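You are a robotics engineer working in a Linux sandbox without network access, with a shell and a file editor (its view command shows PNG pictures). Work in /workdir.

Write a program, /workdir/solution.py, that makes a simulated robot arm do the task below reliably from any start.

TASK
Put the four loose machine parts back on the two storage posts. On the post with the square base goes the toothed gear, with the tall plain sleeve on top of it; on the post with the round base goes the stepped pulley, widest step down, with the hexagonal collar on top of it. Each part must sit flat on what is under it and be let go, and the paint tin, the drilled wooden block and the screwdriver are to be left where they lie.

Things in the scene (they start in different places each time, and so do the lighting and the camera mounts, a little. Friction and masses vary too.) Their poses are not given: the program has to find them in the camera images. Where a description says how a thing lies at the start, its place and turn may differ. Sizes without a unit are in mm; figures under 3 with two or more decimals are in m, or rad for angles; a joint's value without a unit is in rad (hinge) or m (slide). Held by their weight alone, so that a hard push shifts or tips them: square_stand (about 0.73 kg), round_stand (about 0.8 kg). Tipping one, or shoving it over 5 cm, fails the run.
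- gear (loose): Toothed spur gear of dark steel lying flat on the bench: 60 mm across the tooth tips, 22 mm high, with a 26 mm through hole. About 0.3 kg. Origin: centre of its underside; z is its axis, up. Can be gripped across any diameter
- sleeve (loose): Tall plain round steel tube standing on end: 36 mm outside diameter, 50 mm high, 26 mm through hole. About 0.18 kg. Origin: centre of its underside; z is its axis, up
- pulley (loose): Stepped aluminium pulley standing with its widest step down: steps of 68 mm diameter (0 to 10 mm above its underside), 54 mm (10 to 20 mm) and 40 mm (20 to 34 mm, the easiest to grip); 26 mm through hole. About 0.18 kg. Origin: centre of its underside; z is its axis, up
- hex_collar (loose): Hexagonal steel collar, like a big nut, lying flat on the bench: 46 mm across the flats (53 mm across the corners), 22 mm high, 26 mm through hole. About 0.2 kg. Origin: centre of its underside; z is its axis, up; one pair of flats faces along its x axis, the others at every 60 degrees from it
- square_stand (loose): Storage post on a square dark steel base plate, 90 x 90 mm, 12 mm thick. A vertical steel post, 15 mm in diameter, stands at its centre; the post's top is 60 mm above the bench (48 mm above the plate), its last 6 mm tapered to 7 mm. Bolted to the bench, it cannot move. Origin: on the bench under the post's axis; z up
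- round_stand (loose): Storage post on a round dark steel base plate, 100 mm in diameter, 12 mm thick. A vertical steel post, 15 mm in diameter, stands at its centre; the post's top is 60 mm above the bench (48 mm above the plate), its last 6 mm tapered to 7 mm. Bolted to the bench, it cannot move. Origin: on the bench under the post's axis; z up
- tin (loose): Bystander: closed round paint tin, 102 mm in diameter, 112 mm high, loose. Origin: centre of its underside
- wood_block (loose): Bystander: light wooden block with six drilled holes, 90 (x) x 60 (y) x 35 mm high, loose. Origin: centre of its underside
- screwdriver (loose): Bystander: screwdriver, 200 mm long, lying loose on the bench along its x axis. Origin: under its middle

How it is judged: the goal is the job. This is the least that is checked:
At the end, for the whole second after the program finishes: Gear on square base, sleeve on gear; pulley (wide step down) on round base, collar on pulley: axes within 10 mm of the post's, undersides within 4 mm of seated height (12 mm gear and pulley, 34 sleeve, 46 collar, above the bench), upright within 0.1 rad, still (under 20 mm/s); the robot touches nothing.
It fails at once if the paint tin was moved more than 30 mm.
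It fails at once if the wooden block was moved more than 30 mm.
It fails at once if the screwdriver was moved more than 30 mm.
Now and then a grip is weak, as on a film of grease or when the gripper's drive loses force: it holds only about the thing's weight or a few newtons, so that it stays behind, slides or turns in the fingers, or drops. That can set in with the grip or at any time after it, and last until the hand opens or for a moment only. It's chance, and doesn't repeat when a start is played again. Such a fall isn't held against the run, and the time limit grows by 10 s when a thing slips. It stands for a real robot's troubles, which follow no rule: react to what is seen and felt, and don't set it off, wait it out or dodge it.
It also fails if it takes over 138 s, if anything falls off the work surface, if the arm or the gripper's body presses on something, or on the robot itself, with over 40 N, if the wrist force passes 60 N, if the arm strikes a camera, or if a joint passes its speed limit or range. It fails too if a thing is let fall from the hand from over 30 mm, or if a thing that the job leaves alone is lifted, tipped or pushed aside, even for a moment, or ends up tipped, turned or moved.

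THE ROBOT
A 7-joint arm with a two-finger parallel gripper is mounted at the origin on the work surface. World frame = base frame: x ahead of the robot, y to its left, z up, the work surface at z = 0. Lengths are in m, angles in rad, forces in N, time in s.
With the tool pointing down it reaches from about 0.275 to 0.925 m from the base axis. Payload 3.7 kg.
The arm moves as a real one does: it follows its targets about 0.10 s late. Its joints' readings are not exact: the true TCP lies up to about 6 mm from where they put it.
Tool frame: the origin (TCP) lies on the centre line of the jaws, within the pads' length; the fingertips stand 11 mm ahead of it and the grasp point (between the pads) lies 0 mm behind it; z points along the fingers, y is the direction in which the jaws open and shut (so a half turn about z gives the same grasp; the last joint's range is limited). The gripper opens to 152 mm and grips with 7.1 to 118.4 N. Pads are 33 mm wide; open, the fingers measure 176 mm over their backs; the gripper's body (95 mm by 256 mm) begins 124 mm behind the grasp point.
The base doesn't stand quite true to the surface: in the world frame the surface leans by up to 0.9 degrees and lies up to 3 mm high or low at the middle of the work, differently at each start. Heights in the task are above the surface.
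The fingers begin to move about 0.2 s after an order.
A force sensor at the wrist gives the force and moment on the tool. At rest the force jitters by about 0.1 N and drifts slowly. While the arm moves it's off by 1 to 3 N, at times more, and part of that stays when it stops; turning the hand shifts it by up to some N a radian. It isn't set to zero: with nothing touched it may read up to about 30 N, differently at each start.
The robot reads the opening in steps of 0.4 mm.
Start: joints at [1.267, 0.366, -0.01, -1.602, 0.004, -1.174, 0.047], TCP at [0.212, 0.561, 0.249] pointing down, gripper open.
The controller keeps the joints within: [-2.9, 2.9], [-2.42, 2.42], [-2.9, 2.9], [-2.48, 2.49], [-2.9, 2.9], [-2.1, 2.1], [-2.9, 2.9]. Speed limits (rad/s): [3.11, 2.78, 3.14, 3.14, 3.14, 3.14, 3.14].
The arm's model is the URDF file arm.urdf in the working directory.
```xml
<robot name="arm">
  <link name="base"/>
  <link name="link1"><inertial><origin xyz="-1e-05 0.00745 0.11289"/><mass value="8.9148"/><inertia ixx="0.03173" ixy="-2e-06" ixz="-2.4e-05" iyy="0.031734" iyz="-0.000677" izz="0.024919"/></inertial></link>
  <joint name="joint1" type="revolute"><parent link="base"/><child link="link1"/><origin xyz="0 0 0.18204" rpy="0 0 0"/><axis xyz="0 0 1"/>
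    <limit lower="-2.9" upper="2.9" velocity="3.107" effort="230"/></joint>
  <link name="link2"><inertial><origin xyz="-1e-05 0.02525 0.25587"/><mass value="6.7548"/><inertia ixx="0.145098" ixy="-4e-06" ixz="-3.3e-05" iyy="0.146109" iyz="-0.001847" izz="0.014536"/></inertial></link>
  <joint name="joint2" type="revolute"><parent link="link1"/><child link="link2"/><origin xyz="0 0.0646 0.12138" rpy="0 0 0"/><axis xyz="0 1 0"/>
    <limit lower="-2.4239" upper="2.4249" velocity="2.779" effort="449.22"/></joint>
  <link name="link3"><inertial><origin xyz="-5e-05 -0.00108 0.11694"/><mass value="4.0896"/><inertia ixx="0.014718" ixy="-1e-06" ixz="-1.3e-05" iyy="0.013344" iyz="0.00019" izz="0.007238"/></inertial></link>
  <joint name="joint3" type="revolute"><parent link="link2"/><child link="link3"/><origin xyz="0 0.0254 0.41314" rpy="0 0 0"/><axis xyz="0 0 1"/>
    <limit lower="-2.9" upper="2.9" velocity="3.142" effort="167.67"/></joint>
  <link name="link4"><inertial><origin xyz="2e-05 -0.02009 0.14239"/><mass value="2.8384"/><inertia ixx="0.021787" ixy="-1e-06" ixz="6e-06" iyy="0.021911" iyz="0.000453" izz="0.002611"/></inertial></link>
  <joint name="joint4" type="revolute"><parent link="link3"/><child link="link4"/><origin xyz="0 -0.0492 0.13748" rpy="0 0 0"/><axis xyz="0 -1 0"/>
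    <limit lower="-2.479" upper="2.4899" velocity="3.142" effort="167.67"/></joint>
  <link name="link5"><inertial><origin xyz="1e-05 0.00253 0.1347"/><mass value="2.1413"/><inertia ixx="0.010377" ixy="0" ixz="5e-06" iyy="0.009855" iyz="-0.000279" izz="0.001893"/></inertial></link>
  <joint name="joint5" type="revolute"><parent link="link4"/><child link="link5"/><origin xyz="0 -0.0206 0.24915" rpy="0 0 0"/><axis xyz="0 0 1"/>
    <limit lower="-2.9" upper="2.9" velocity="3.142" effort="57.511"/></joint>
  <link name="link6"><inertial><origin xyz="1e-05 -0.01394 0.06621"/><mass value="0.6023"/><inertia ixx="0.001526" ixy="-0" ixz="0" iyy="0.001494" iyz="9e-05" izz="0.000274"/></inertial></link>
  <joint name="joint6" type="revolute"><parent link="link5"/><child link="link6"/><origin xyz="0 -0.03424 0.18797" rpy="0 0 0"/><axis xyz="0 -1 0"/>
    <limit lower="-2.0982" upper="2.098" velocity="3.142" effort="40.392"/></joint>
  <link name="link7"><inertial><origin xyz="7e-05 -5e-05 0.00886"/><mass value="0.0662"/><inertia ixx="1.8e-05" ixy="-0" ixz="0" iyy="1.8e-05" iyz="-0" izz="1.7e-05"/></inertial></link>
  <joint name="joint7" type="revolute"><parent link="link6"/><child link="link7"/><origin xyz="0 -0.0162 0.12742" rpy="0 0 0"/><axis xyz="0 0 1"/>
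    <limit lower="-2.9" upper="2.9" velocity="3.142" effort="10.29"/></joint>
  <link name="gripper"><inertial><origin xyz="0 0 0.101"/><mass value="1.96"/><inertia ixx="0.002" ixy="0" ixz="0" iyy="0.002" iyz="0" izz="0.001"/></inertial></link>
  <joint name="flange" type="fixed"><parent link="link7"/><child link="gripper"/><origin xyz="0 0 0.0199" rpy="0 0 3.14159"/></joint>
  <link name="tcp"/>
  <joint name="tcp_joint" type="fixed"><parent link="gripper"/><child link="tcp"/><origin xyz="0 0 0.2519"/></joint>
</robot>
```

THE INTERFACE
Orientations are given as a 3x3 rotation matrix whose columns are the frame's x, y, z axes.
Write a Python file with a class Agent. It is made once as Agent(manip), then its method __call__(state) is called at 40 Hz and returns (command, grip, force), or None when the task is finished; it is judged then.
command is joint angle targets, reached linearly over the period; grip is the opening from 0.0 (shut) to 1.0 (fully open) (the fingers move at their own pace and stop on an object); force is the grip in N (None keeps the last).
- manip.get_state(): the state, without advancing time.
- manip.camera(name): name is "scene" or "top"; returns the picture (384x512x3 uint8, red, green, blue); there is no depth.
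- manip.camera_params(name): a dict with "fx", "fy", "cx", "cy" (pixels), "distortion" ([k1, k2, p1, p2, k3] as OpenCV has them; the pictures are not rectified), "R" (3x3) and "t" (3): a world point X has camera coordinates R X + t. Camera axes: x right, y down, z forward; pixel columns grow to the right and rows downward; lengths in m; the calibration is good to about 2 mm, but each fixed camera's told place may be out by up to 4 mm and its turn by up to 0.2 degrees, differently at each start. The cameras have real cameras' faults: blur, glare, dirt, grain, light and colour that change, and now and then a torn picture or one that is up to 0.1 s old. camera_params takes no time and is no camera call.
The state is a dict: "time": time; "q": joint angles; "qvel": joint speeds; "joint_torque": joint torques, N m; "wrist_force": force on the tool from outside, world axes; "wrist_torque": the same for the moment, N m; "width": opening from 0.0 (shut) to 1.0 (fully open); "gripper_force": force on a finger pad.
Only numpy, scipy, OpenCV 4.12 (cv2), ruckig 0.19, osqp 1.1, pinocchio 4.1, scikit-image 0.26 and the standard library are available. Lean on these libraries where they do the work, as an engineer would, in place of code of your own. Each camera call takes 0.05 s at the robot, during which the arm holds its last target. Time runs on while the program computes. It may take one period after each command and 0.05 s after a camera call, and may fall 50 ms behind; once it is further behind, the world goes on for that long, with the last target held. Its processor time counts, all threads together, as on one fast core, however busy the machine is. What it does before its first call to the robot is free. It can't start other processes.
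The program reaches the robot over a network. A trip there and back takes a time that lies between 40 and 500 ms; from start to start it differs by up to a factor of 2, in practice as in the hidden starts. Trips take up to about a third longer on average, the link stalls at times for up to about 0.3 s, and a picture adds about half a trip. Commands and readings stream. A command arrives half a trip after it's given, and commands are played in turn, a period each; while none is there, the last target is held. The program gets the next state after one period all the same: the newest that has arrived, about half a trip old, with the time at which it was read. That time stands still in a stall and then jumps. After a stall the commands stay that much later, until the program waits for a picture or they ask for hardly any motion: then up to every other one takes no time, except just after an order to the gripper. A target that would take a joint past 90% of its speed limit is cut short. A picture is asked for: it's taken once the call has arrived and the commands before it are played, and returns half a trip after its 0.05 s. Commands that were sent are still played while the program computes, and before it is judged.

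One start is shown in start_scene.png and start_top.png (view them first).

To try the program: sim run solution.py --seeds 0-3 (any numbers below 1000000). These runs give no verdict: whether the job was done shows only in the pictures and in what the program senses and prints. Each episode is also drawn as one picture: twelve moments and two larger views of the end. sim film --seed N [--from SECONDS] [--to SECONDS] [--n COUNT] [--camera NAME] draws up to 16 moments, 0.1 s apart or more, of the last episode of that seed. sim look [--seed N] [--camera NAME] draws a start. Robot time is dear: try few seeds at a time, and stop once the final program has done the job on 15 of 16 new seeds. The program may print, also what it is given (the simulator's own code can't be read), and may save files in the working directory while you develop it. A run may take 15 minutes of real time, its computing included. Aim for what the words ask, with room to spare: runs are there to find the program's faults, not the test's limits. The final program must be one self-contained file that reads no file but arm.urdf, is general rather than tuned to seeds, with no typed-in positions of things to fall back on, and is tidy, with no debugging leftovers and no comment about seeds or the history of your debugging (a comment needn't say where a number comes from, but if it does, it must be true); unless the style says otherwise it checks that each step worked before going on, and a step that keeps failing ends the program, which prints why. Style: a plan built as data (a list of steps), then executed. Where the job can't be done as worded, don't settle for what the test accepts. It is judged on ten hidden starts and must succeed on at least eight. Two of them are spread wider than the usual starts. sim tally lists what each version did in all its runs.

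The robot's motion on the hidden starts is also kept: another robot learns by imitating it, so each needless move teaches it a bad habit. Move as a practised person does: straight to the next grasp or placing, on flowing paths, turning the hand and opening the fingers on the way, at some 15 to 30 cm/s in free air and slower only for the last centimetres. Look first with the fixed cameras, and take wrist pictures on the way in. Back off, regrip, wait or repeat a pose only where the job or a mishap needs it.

```bash
cd /workdir; ls -la; sim --help; cat arm.urdf | head -5; nproc; python3 -V
```

View /workdir/start_scene.png

View /workdir/start_top.png

```text
total 488
drwxr-xr-x  3 agent agent   4096 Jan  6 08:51 .
drwxr-xr-x 23 root  root    4096 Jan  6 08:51 ..
-rw-r--r--  1 agent agent   3485 Jan  1  1970 arm.urdf
drwxr-xr-x  2 agent agent   4096 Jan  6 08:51 pics
-rw-r--r--  1 agent agent 261852 Jan  1  1970 start_scene.png
-rw-r--r--  1 agent agent 218890 Jan  1  1970 start_top.png
usage: sim [-h] {run,look,film,tally} ...

positional arguments:
  {run,look,film,tally}

options:
  -h, --help            show this help message and exit
<robot name="arm">
  <link name="base"/>
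  <link name="link1"><inertial><origin xyz="-1e-05 0.00745 0.11289"/><mass value="8.9148"/><inertia ixx="0.03173" ixy="-2e-06" ixz="-2.4e-05" iyy="0.031734" iyz="-0.000677" izz="0.024919"/></inertial></link>
  <joint name="joint1" type="revolute"><parent link="base"/><child link="link1"/><origin xyz="0 0 0.18204" rpy="0 0 0"/><axis xyz="0 0 1"/>
    <limit lower="-2.9" upper="2.9" velocity="3.107" effort="230"/></joint>
4
Python 3.13.15
```

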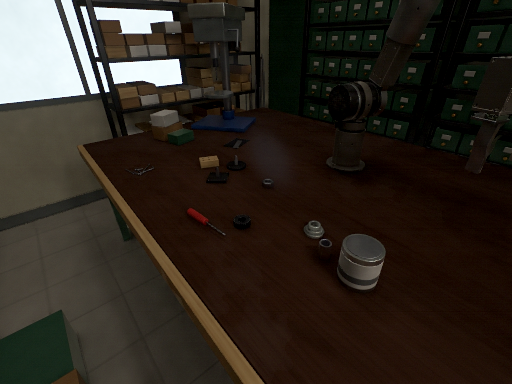

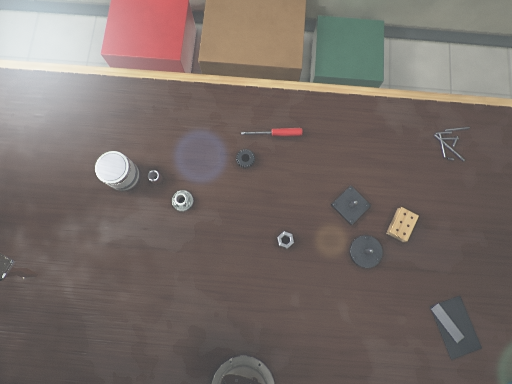

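```bash
cd /workdir; for c in run look film tally; do sim $c --help; done; ls pics; sim tally; sim look --seed 1 --camera top; ls pics; python3 -c "import cv2,pinocchio,ruckig,scipy,skimage; print('ok')"; python3 -c "import matplotlib"; python3 -c "import mujoco"
```

```text
usage: sim run [-h] [--seeds SEEDS] [--film] program

positional arguments:
  program

options:
  -h, --help     show this help message and exit
  --seeds SEEDS
  --film
usage: sim look [-h] [--seed SEED] [--camera CAMERA]

options:
  -h, --help       show this help message and exit
  --seed SEED
  --camera CAMERA
usage: sim film [-h] [--seed SEED] [--from START] [--to STOP] [--n N]
                [--camera CAMERA]

options:
  -h, --help       show this help message and exit
  --seed SEED
  --from START
  --to STOP
  --n N
  --camera CAMERA
usage: sim tally [-h] [program]

positional arguments:
  program

options:
  -h, --help  show this help message and exit
no runs yet
picture: /workdir/pics/look_1.png
look_1.png
ok
Traceback (most recent call last):
  File "<string>", line 1, in <module>
    import matplotlib
ModuleNotFoundError: No module named 'matplotlib'
```

View /workdir/pics/look_1.png

```bash
cd /workdir; python3 -c "
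import cv2
print(cv2.imread('pics/look_1.png').shape)
a=cv2.imread('start_top.png')[110:290,80:440]; cv2.imwrite('/tmp/a.png',cv2.resize(a,None,fx=4,fy=4,interpolation=cv2.INTER_CUBIC))
a=cv2.imread('start_scene.png')[130:310,160:420]; a=(255*(a/255.)**0.5).astype('uint8'); cv2.imwrite('/tmp/b.png',cv2.resize(a,None,fx=5,fy=5,interpolation=cv2.INTER_CUBIC))
"
```

View /tmp/a.png

View /tmp/b.png

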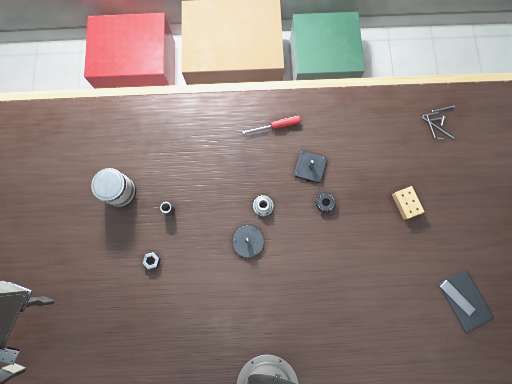

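```text
(384, 512, 3)
```

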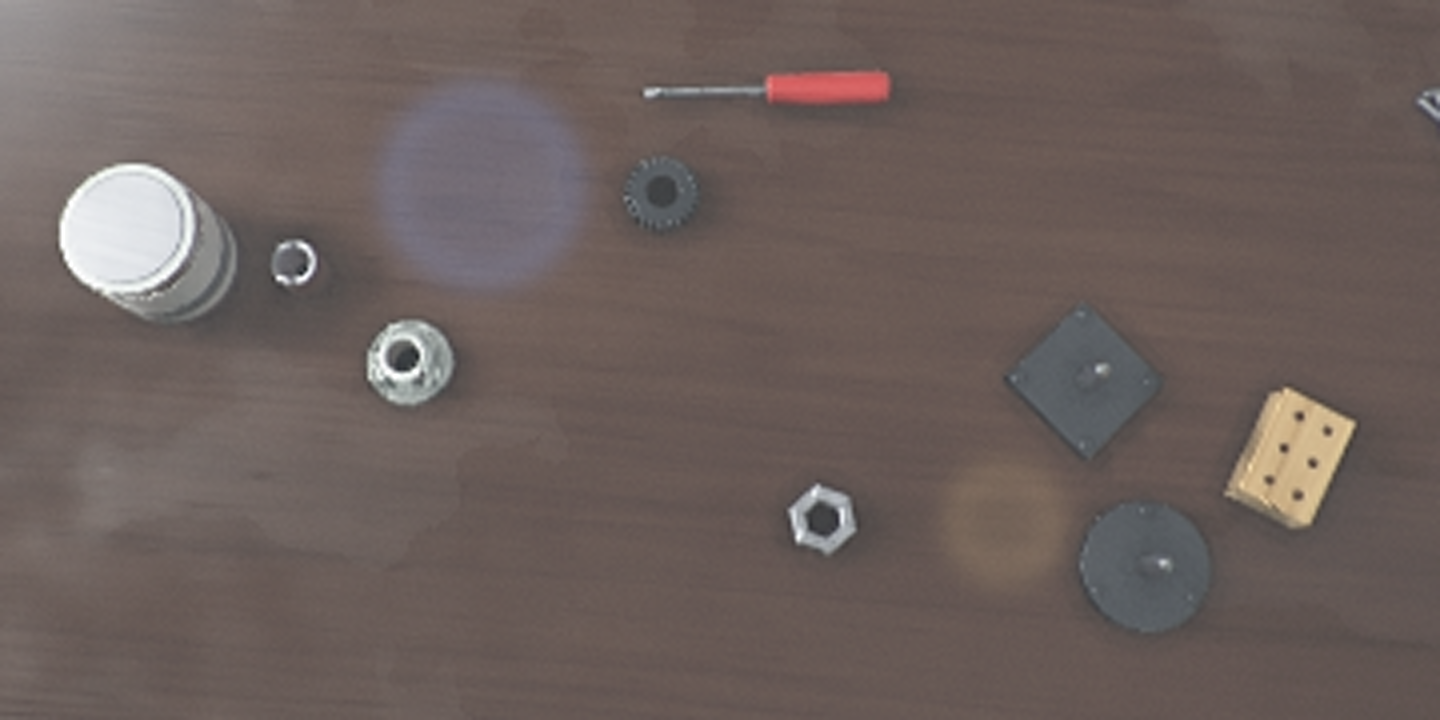

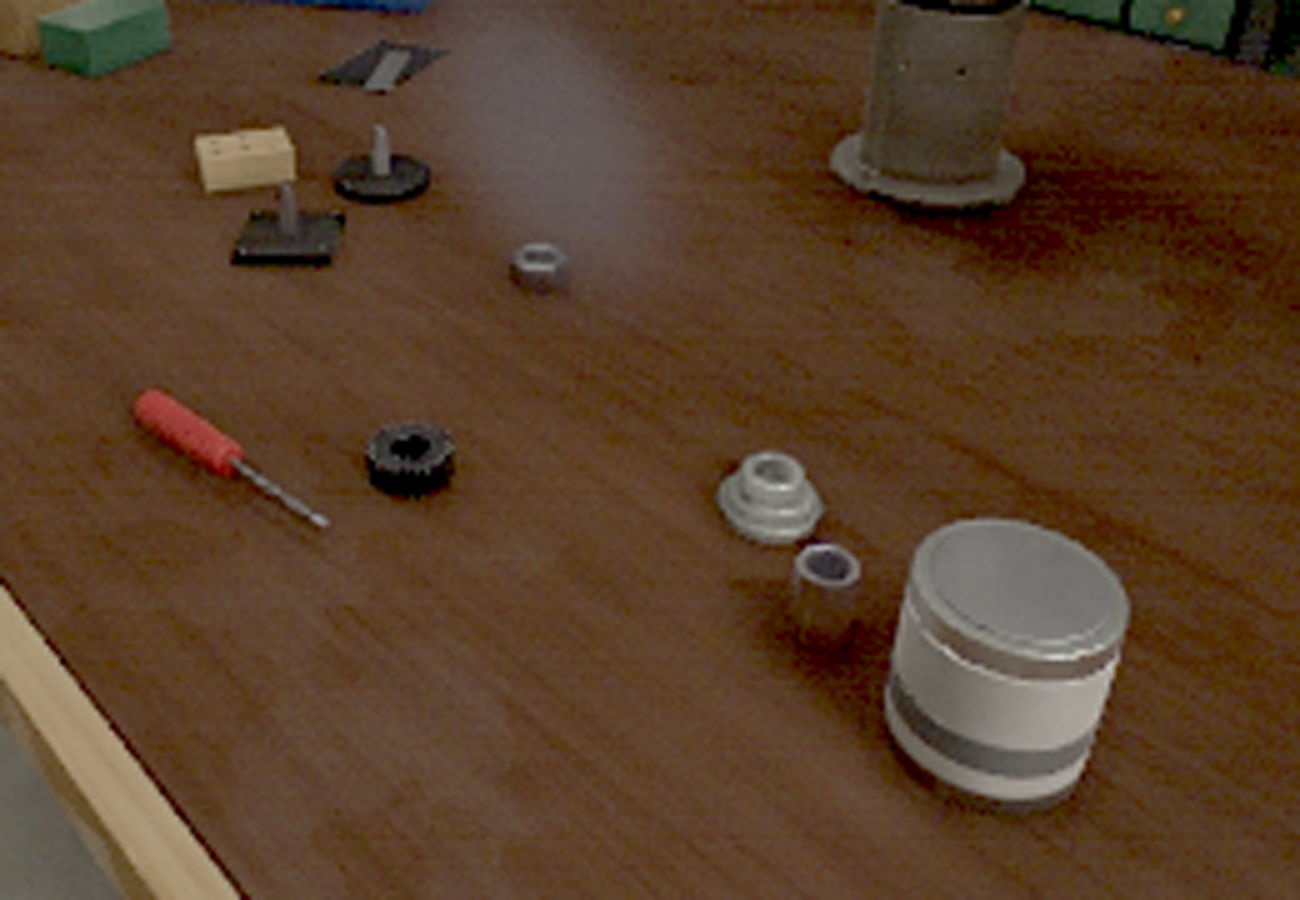

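```bash
cd /workdir; mkdir -p data dev; cat > dev/collect.py <<'E'
import numpy as np, pickle, time, os, glob
class Agent:
    def __init__(s, m):
        s.m=m
    def __call__(s, st):
        m=s.m
        d={'st':st,'top':[],'scene':[],'t':[]}
        for c in ('top','scene'): d['p_'+c]=m.camera_params(c)
        for i in range(3):
            for c in ('top','scene'):
                d[c].append(m.camera(c)); d['t'].append(m.get_state()['time'])
        n=len(glob.glob('data/c*.pkl'))
        tag='%08d'%int(abs(d['p_top']['t'][0])*1e8%1e8)
        pickle.dump(d,open('data/c%s.pkl'%tag,'wb'))
        print(tag,d['t'])
        if n==0: print(st,d['p_top'],d['p_scene'])
        return None
E
time sim run dev/collect.py --seeds 0-3; ls data pics
```

```text
seed 0: ran (2.21 s)
  peaks (forces smoothed over 0.04 s; joint_speed as a share of its limit): {'wrist_N': 0.06, 'joint_speed': 0.0}
  printed:
    00996701 [0.1167, 0.2667, 0.425, 0.575, 0.725, 0.875]
seed 1: ran (2.01 s)
  peaks (forces smoothed over 0.04 s; joint_speed as a share of its limit): {'wrist_N': 0.04, 'joint_speed': 0.0}
  printed:
    03194458 [0.0917, 0.2167, 0.3333, 0.4583, 0.575, 0.6833]
    {'time': 0.0, 'q': array([ 1.26682505,  0.36686917, -0.00998863, -1.60260521,  0.00404892,
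           -1.17368547,  0.04678459]), 'qvel': array([-0.00262067, -0.00013112,  0.0031858 ,  0.00254664,  0.00234124,
            0.00339834,  0.00101545]), 'joint_torque': array([-7.04432500e-01, -6.58854437e+01, -2.59582588e+00,  2.15161833e+01,
           -1.15857039e+00,  5.47596548e-02,  6.64627884e-02]), 'wrist_force': array([ 0.70795168, -4.73803931, -2.12007625]), 'wrist_torque': array([-0.04892974,  0.01104273, -0.05581289]), 'gripper_force': 0.0, 'width': 1.0011542497376704} {'fx': 369.616, 'fy': 369.728, 'cx': 258.42266666666666, 'cy': 193.20133333333334, 'distortion': array([ 5.900e-03, -4.444e-02, -1.500e-04, -7.000e-05,  3.001e-02]), 'R': array([[-0.04084241, -0.99914248, -0.00679731],
           [-0.97937849,  0.04137984, -0.19775106],
           [ 0.19786275, -0.00141949, -0.98022871]]), 't': array([0.03194459, 0.56795458, 1.08807379])} {'fx': 263.04, 'fy': 263.04, 'cx': 255.5, 'cy': 191.5, 'distortion': array([-0.0076,  0.0103,  0.    ,  0.    ,  0.    ]), 'R': array([[-0.75969232,  0.65009984,  0.01541966],
           [ 0.323526  ,  0.39842206, -0.85824868],
           [-0.56409086, -0.64701627, -0.51300238]]), 't': array([ 0.41271984, -0.17098431,  1.3091423 ])}
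seed 2: ran (2.02 s)
  peaks (forces smoothed over 0.04 s; joint_speed as a share of its limit): {'wrist_N': 0.04, 'joint_speed': 0.0}
  printed:
    05972540 [0.0917, 0.2167, 0.3333, 0.4583, 0.5667, 0.6917]
seed 3: ran (2.21 s)
  peaks (forces smoothed over 0.04 s; joint_speed as a share of its limit): {'wrist_N': 0.04, 'joint_speed': 0.0}
  printed:
    01041458 [0.1167, 0.2667, 0.4167, 0.5667, 0.725, 0.875]
4 run
data:
c00996701.pkl
c01041458.pkl
c03194458.pkl
c05972540.pkl

pics:
look_1.png

real	0m18.413s
user	0m0.074s
sys	0m0.021s
```

```bash
cd /workdir; sim run dev/collect.py --seeds 4-23 | grep -A1 -E "printed|^seed" | grep -vE "peaks|printed|--" | paste - - ; cat > dev/mont.py <<'E'
import pickle,glob,cv2,numpy as np
fs=sorted(glob.glob('data/c*.pkl'))
for k in range(0,len(fs),12):
    ims=[]
    for f in fs[k:k+12]:
        d=pickle.load(open(f,'rb')); a=d['top'][0][:,:,::-1].copy(); cv2.putText(a,f[6:14],(5,15),0,.5,(0,255,255)); ims.append(a)
    while len(ims)<12: ims.append(ims[0]*0)
    cv2.imwrite('/tmp/m%d.png'%(k//12),np.vstack([np.hstack(ims[i:i+4]) for i in (0,4,8)]))
E
python3 dev/mont.py
```

View /tmp/m0.png

View /tmp/m1.png

```text
seed 4: ran (2.17 s)	    03841446 [0.1167, 0.2583, 0.4083, 0.55, 0.6917, 0.8333]
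seed 5: ran (2.26 s)	    06131387 [0.125, 0.2917, 0.45, 0.6083, 0.7667, 0.925]
seed 6: ran (2.0 s)	    01241264 [0.1, 0.2167, 0.325, 0.45, 0.5667, 0.675]
seed 7: ran (2.04 s)	    04292407 [0.1, 0.225, 0.35, 0.4667, 0.5917, 0.7167]
seed 8: ran (2.23 s)	    02404397 [0.125, 0.2833, 0.4333, 0.5833, 0.7333, 0.8917]
seed 9: ran (2.06 s)	    02897058 [0.1, 0.225, 0.35, 0.475, 0.6, 0.725]
seed 10: ran (2.04 s)	    02218787 [0.1, 0.225, 0.3417, 0.4667, 0.5917, 0.7167]
seed 11: ran (2.02 s)	    01812165 [0.1, 0.2167, 0.3333, 0.4583, 0.575, 0.6917]
seed 12: ran (2.05 s)	    00501886 [0.1, 0.225, 0.35, 0.475, 0.6, 0.725]
seed 13: ran (1.97 s)	    01328321 [0.0917, 0.2083, 0.325, 0.4333, 0.55, 0.6583]
seed 14: ran (2.31 s)	    01337902 [0.125, 0.2917, 0.4583, 0.6417, 0.8083, 0.9667]
seed 15: ran (1.98 s)	    01221780 [0.1, 0.2167, 0.325, 0.4417, 0.55, 0.6667]
seed 16: ran (1.99 s)	    04514409 [0.1, 0.2167, 0.3167, 0.4417, 0.5583, 0.675]
seed 17: ran (2.0 s)	    01466860 [0.1, 0.2083, 0.3333, 0.45, 0.5667, 0.6833]
seed 18: ran (2.27 s)	    00470969 [0.1333, 0.2917, 0.45, 0.6083, 0.775, 0.9333]
seed 19: ran (1.99 s)	    00529532 [0.1, 0.2083, 0.3333, 0.4417, 0.55, 0.6667]
seed 20: ran (2.02 s)	    01185513 [0.1, 0.2167, 0.3333, 0.4667, 0.575, 0.7]
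seed 21: ran (2.2 s)	    09891682 [0.1167, 0.2667, 0.4167, 0.5667, 0.7167, 0.8667]
seed 22: ran (2.33 s)	    01904545 [0.125, 0.3, 0.4667, 0.6417, 0.8083, 0.9833]
seed 23: ran (2.31 s)	    00789609 [0.125, 0.2917, 0.4667, 0.6417, 0.8083, 0.975]
```

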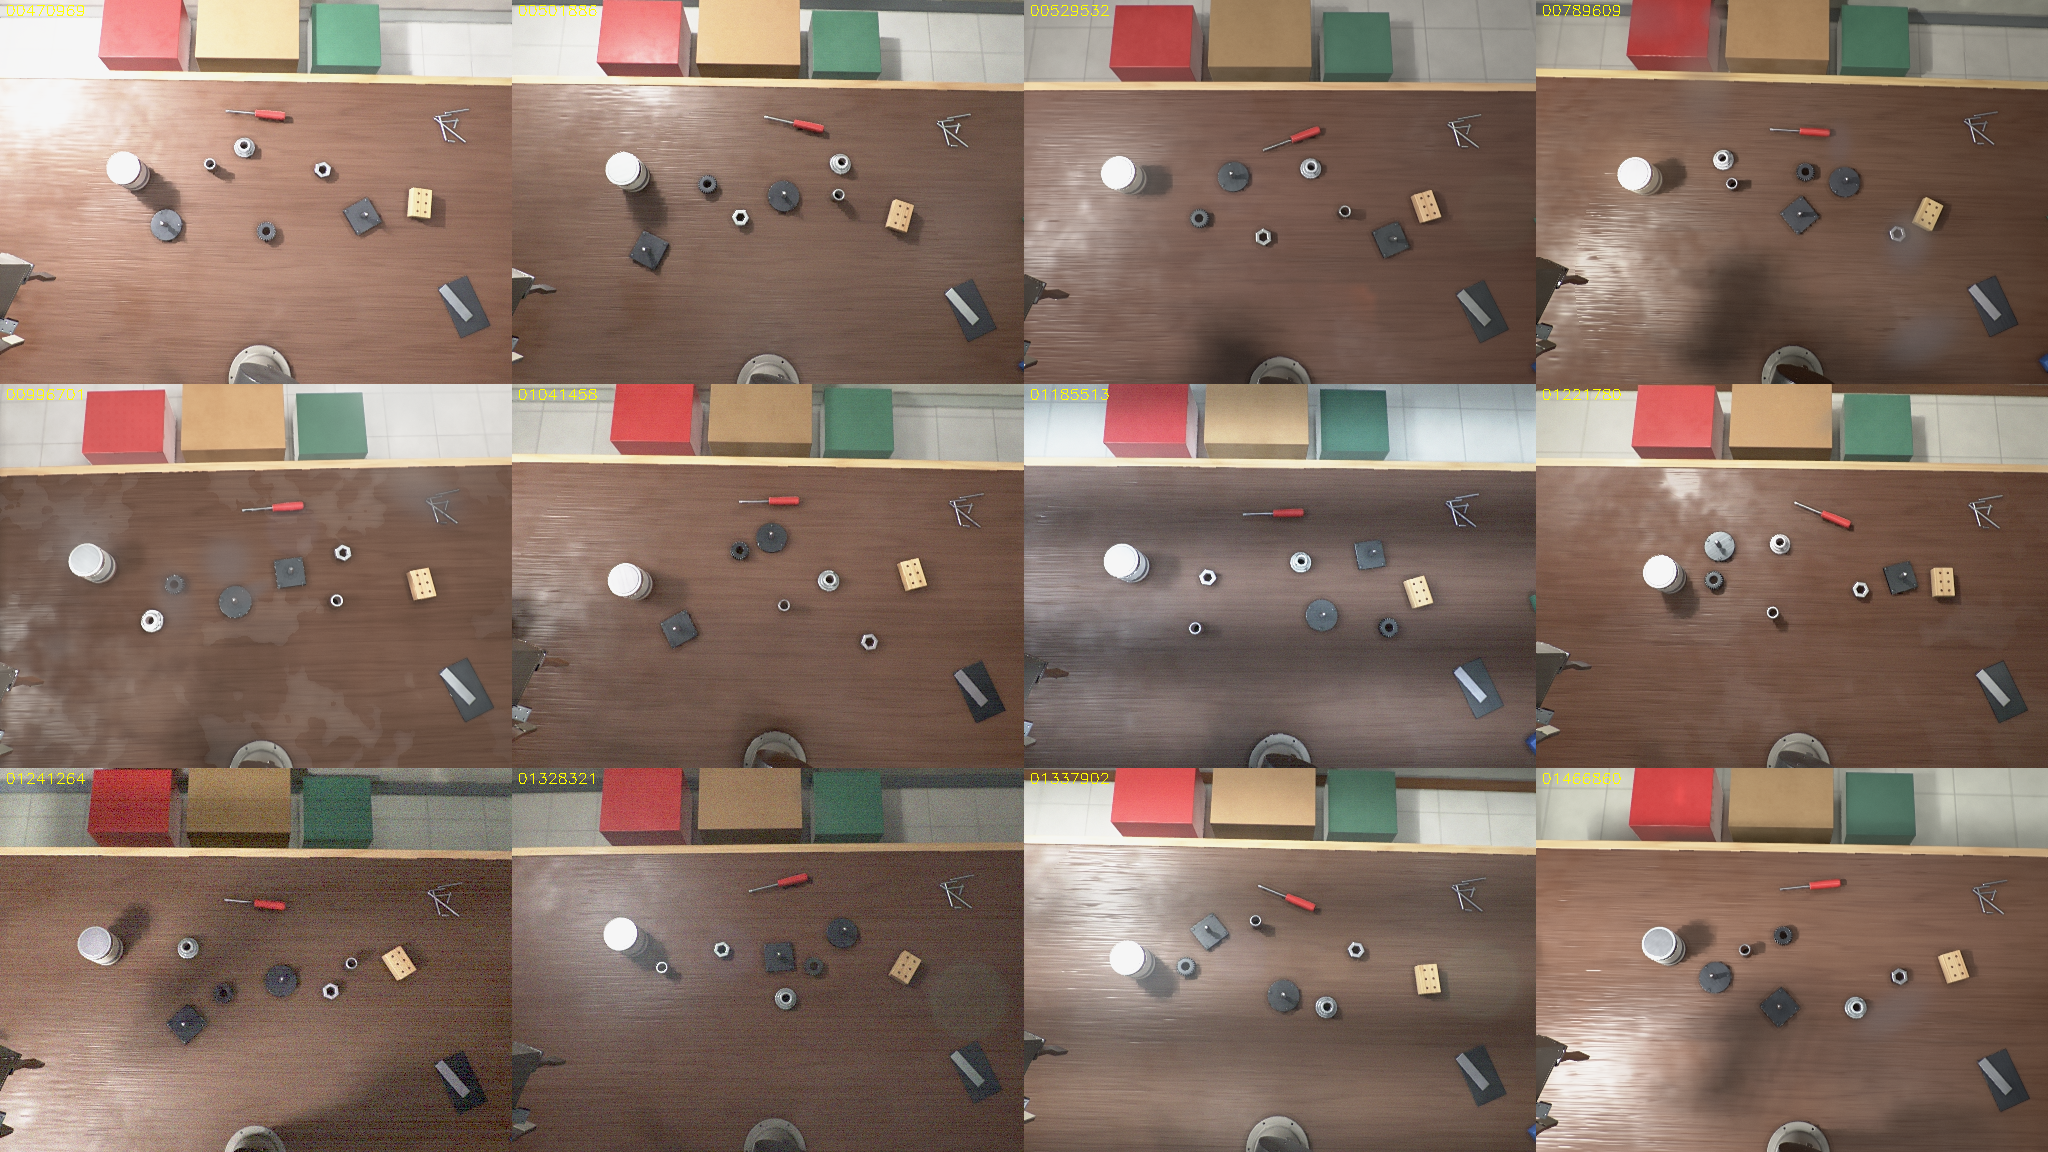

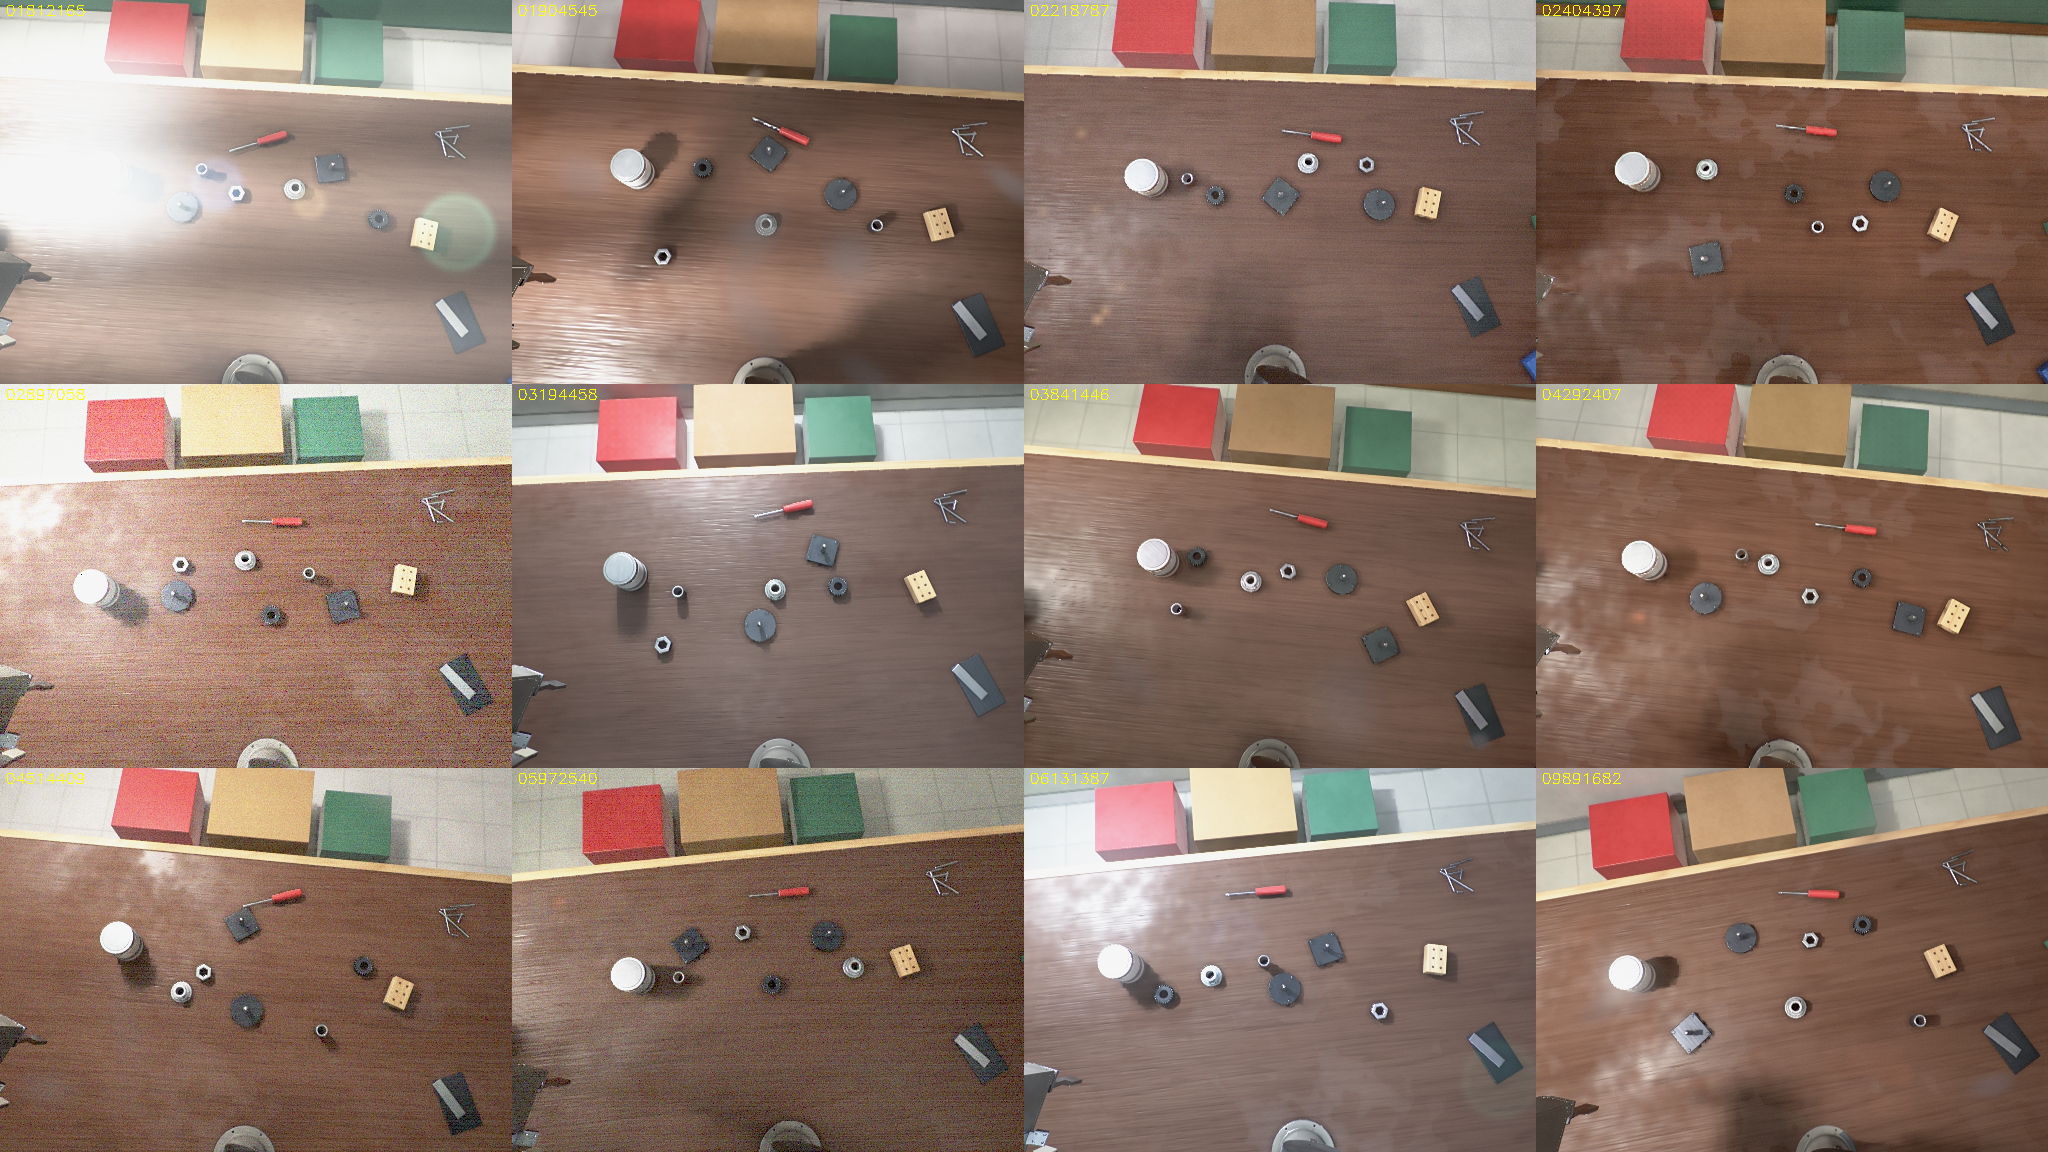

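```bash
cd /workdir; cat > dev/mont2.py <<'E'
import pickle,glob,cv2,numpy as np
fs=sorted(glob.glob('data/c*.pkl'))
for k in range(0,len(fs),12):
    ims=[]
    for f in fs[k:k+12]:
        d=pickle.load(open(f,'rb')); a=d['scene'][0][:,:,::-1].copy(); cv2.putText(a,f[6:14],(5,15),0,.5,(0,255,255)); ims.append(a)
        print(f, [(-d['p_'+c]['R'].T@d['p_'+c]['t']).round(3) for c in('top','scene')], d['st']['q'].round(2), d['st']['wrist_force'].round(1),d['p_top']['fx'],d['p_scene']['fx'])
    while len(ims)<12: ims.append(ims[0]*0)
    cv2.imwrite('/tmp/m%d.png'%(k//12),np.vstack([np.hstack(ims[i:i+4]) for i in (0,4,8)]))
E
python3 dev/mont2.py
```

View /tmp/m0.png

View /tmp/m1.png

```text
data/c00470969.pkl [array([ 0.332, -0.01 ,  1.18 ]), array([1.104, 0.67 , 0.541])] [ 1.27  0.37 -0.01 -1.6   0.   -1.17  0.05] [-2.7 -4.6  0.4] 369.616 263.04
data/c00501886.pkl [array([0.336, 0.024, 1.168]), array([1.1  , 0.677, 0.562])] [ 1.27  0.37 -0.01 -1.6   0.   -1.17  0.05] [ 2.1  6.4 -1.6] 369.616 263.04
data/c00529532.pkl [array([ 0.349, -0.008,  1.174]), array([1.123, 0.656, 0.549])] [ 1.27  0.37 -0.01 -1.6   0.   -1.17  0.05] [-2.1 -5.3  5.5] 369.616 263.04
data/c00789609.pkl [array([0.343, 0.024, 1.19 ]), array([1.104, 0.676, 0.54 ])] [ 1.27  0.37 -0.01 -1.6   0.   -1.17  0.05] [-6.7  4.1 -0.7] 369.616 263.04
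data/c00996701.pkl [array([ 0.343, -0.01 ,  1.156]), array([1.099, 0.664, 0.57 ])] [ 1.27  0.37 -0.01 -1.6   0.   -1.17  0.05] [ 2.6  4.9 -8.2] 369.616 263.04
data/c01041458.pkl [array([0.333, 0.005, 1.175]), array([1.109, 0.655, 0.56 ])] [ 1.27  0.37 -0.01 -1.6   0.   -1.17  0.05] [2.3 0.  0.3] 369.616 263.04
data/c01185513.pkl [array([0.348, 0.038, 1.179]), array([1.107, 0.658, 0.564])] [ 1.27  0.37 -0.01 -1.6   0.   -1.17  0.05] [ 5.5 -1.2  1. ] 369.616 263.04
data/c01221780.pkl [array([0.33 , 0.   , 1.177]), array([1.1  , 0.637, 0.542])] [ 1.27  0.37 -0.01 -1.6   0.   -1.17  0.05] [-1.1 -1.   2.2] 369.616 263.04
data/c01241264.pkl [array([ 0.377, -0.008,  1.173]), array([1.106, 0.659, 0.553])] [ 1.27  0.37 -0.01 -1.6   0.   -1.17  0.05] [-2.5  6.6  0.7] 369.616 263.04
data/c01328321.pkl [array([3.710e-01, 1.000e-03, 1.183e+00]), array([1.129, 0.666, 0.551])] [ 1.27  0.37 -0.01 -1.6   0.   -1.17  0.05] [-1.3 11.2  3.2] 369.616 263.04
data/c01337902.pkl [array([0.35 , 0.014, 1.171]), array([1.115, 0.66 , 0.543])] [ 1.27  0.37 -0.01 -1.6   0.   -1.17  0.05] [ 3.2  2.4 -1.3] 369.616 263.04
data/c01466860.pkl [array([0.362, 0.007, 1.167]), array([1.109, 0.644, 0.559])] [ 1.27  0.37 -0.01 -1.6   0.   -1.17  0.05] [ 6.4  0.9 -2.2] 369.616 263.04
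data/c01812165.pkl [array([0.328, 0.007, 1.182]), array([1.091, 0.687, 0.546])] [ 1.27  0.37 -0.01 -1.6   0.   -1.17  0.05] [-3.9  2.5 -3. ] 369.616 263.04
data/c01904545.pkl [array([0.339, 0.003, 1.152]), array([1.116, 0.685, 0.55 ])] [ 1.27  0.37 -0.01 -1.6   0.   -1.17  0.05] [-2.1 -5.3 -9.3] 369.616 263.04
data/c02218787.pkl [array([ 0.375, -0.006,  1.19 ]), array([1.108, 0.668, 0.547])] [ 1.27  0.37 -0.01 -1.6   0.   -1.17  0.05] [1.7 8.5 5. ] 369.616 263.04
data/c02404397.pkl [array([0.365, 0.021, 1.171]), array([1.134, 0.667, 0.52 ])] [ 1.27  0.37 -0.01 -1.6   0.   -1.17  0.05] [-0.1  0.2  4.2] 369.616 263.04
data/c02897058.pkl [array([0.348, 0.014, 1.182]), array([1.113, 0.677, 0.526])] [ 1.27  0.37 -0.01 -1.6   0.   -1.17  0.05] [-2.5 -1.7 -3.6] 369.616 263.04
data/c03194458.pkl [array([0.342, 0.01 , 1.179]), array([1.107, 0.647, 0.518])] [ 1.27  0.37 -0.01 -1.6   0.   -1.17  0.05] [ 0.7 -4.7 -2.1] 369.616 263.04
data/c03841446.pkl [array([ 3.390e-01, -1.000e-03,  1.186e+00]), array([1.12 , 0.684, 0.545])] [ 1.27  0.37 -0.01 -1.6   0.   -1.17  0.05] [-5.9 -0.5 -1.7] 369.616 263.04
data/c04292407.pkl [array([ 0.317, -0.014,  1.159]), array([1.09 , 0.643, 0.537])] [ 1.27  0.37 -0.01 -1.6   0.   -1.17  0.05] [ 1.4 -4.6  0.5] 369.616 263.04
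data/c04514409.pkl [array([ 0.342, -0.006,  1.181]), array([1.124, 0.667, 0.535])] [ 1.27  0.37 -0.01 -1.6   0.   -1.17  0.05] [ 2.9 -0.7  3.1] 369.616 263.04
data/c05972540.pkl [array([0.334, 0.015, 1.178]), array([1.117, 0.667, 0.558])] [ 1.27  0.37 -0.01 -1.6   0.   -1.17  0.05] [-0.2 -1.8 -7.1] 369.616 263.04
data/c06131387.pkl [array([0.337, 0.006, 1.167]), array([1.104, 0.648, 0.556])] [ 1.27  0.37 -0.01 -1.6   0.   -1.17  0.05] [ 1.1 -5.8 -1.1] 369.616 263.04
data/c09891682.pkl [array([0.374, 0.034, 1.168]), array([1.108, 0.653, 0.553])] [ 1.27  0.37 -0.01 -1.6   0.   -1.17  0.05] [-3.2  3.  -0.4] 369.616 263.04
```

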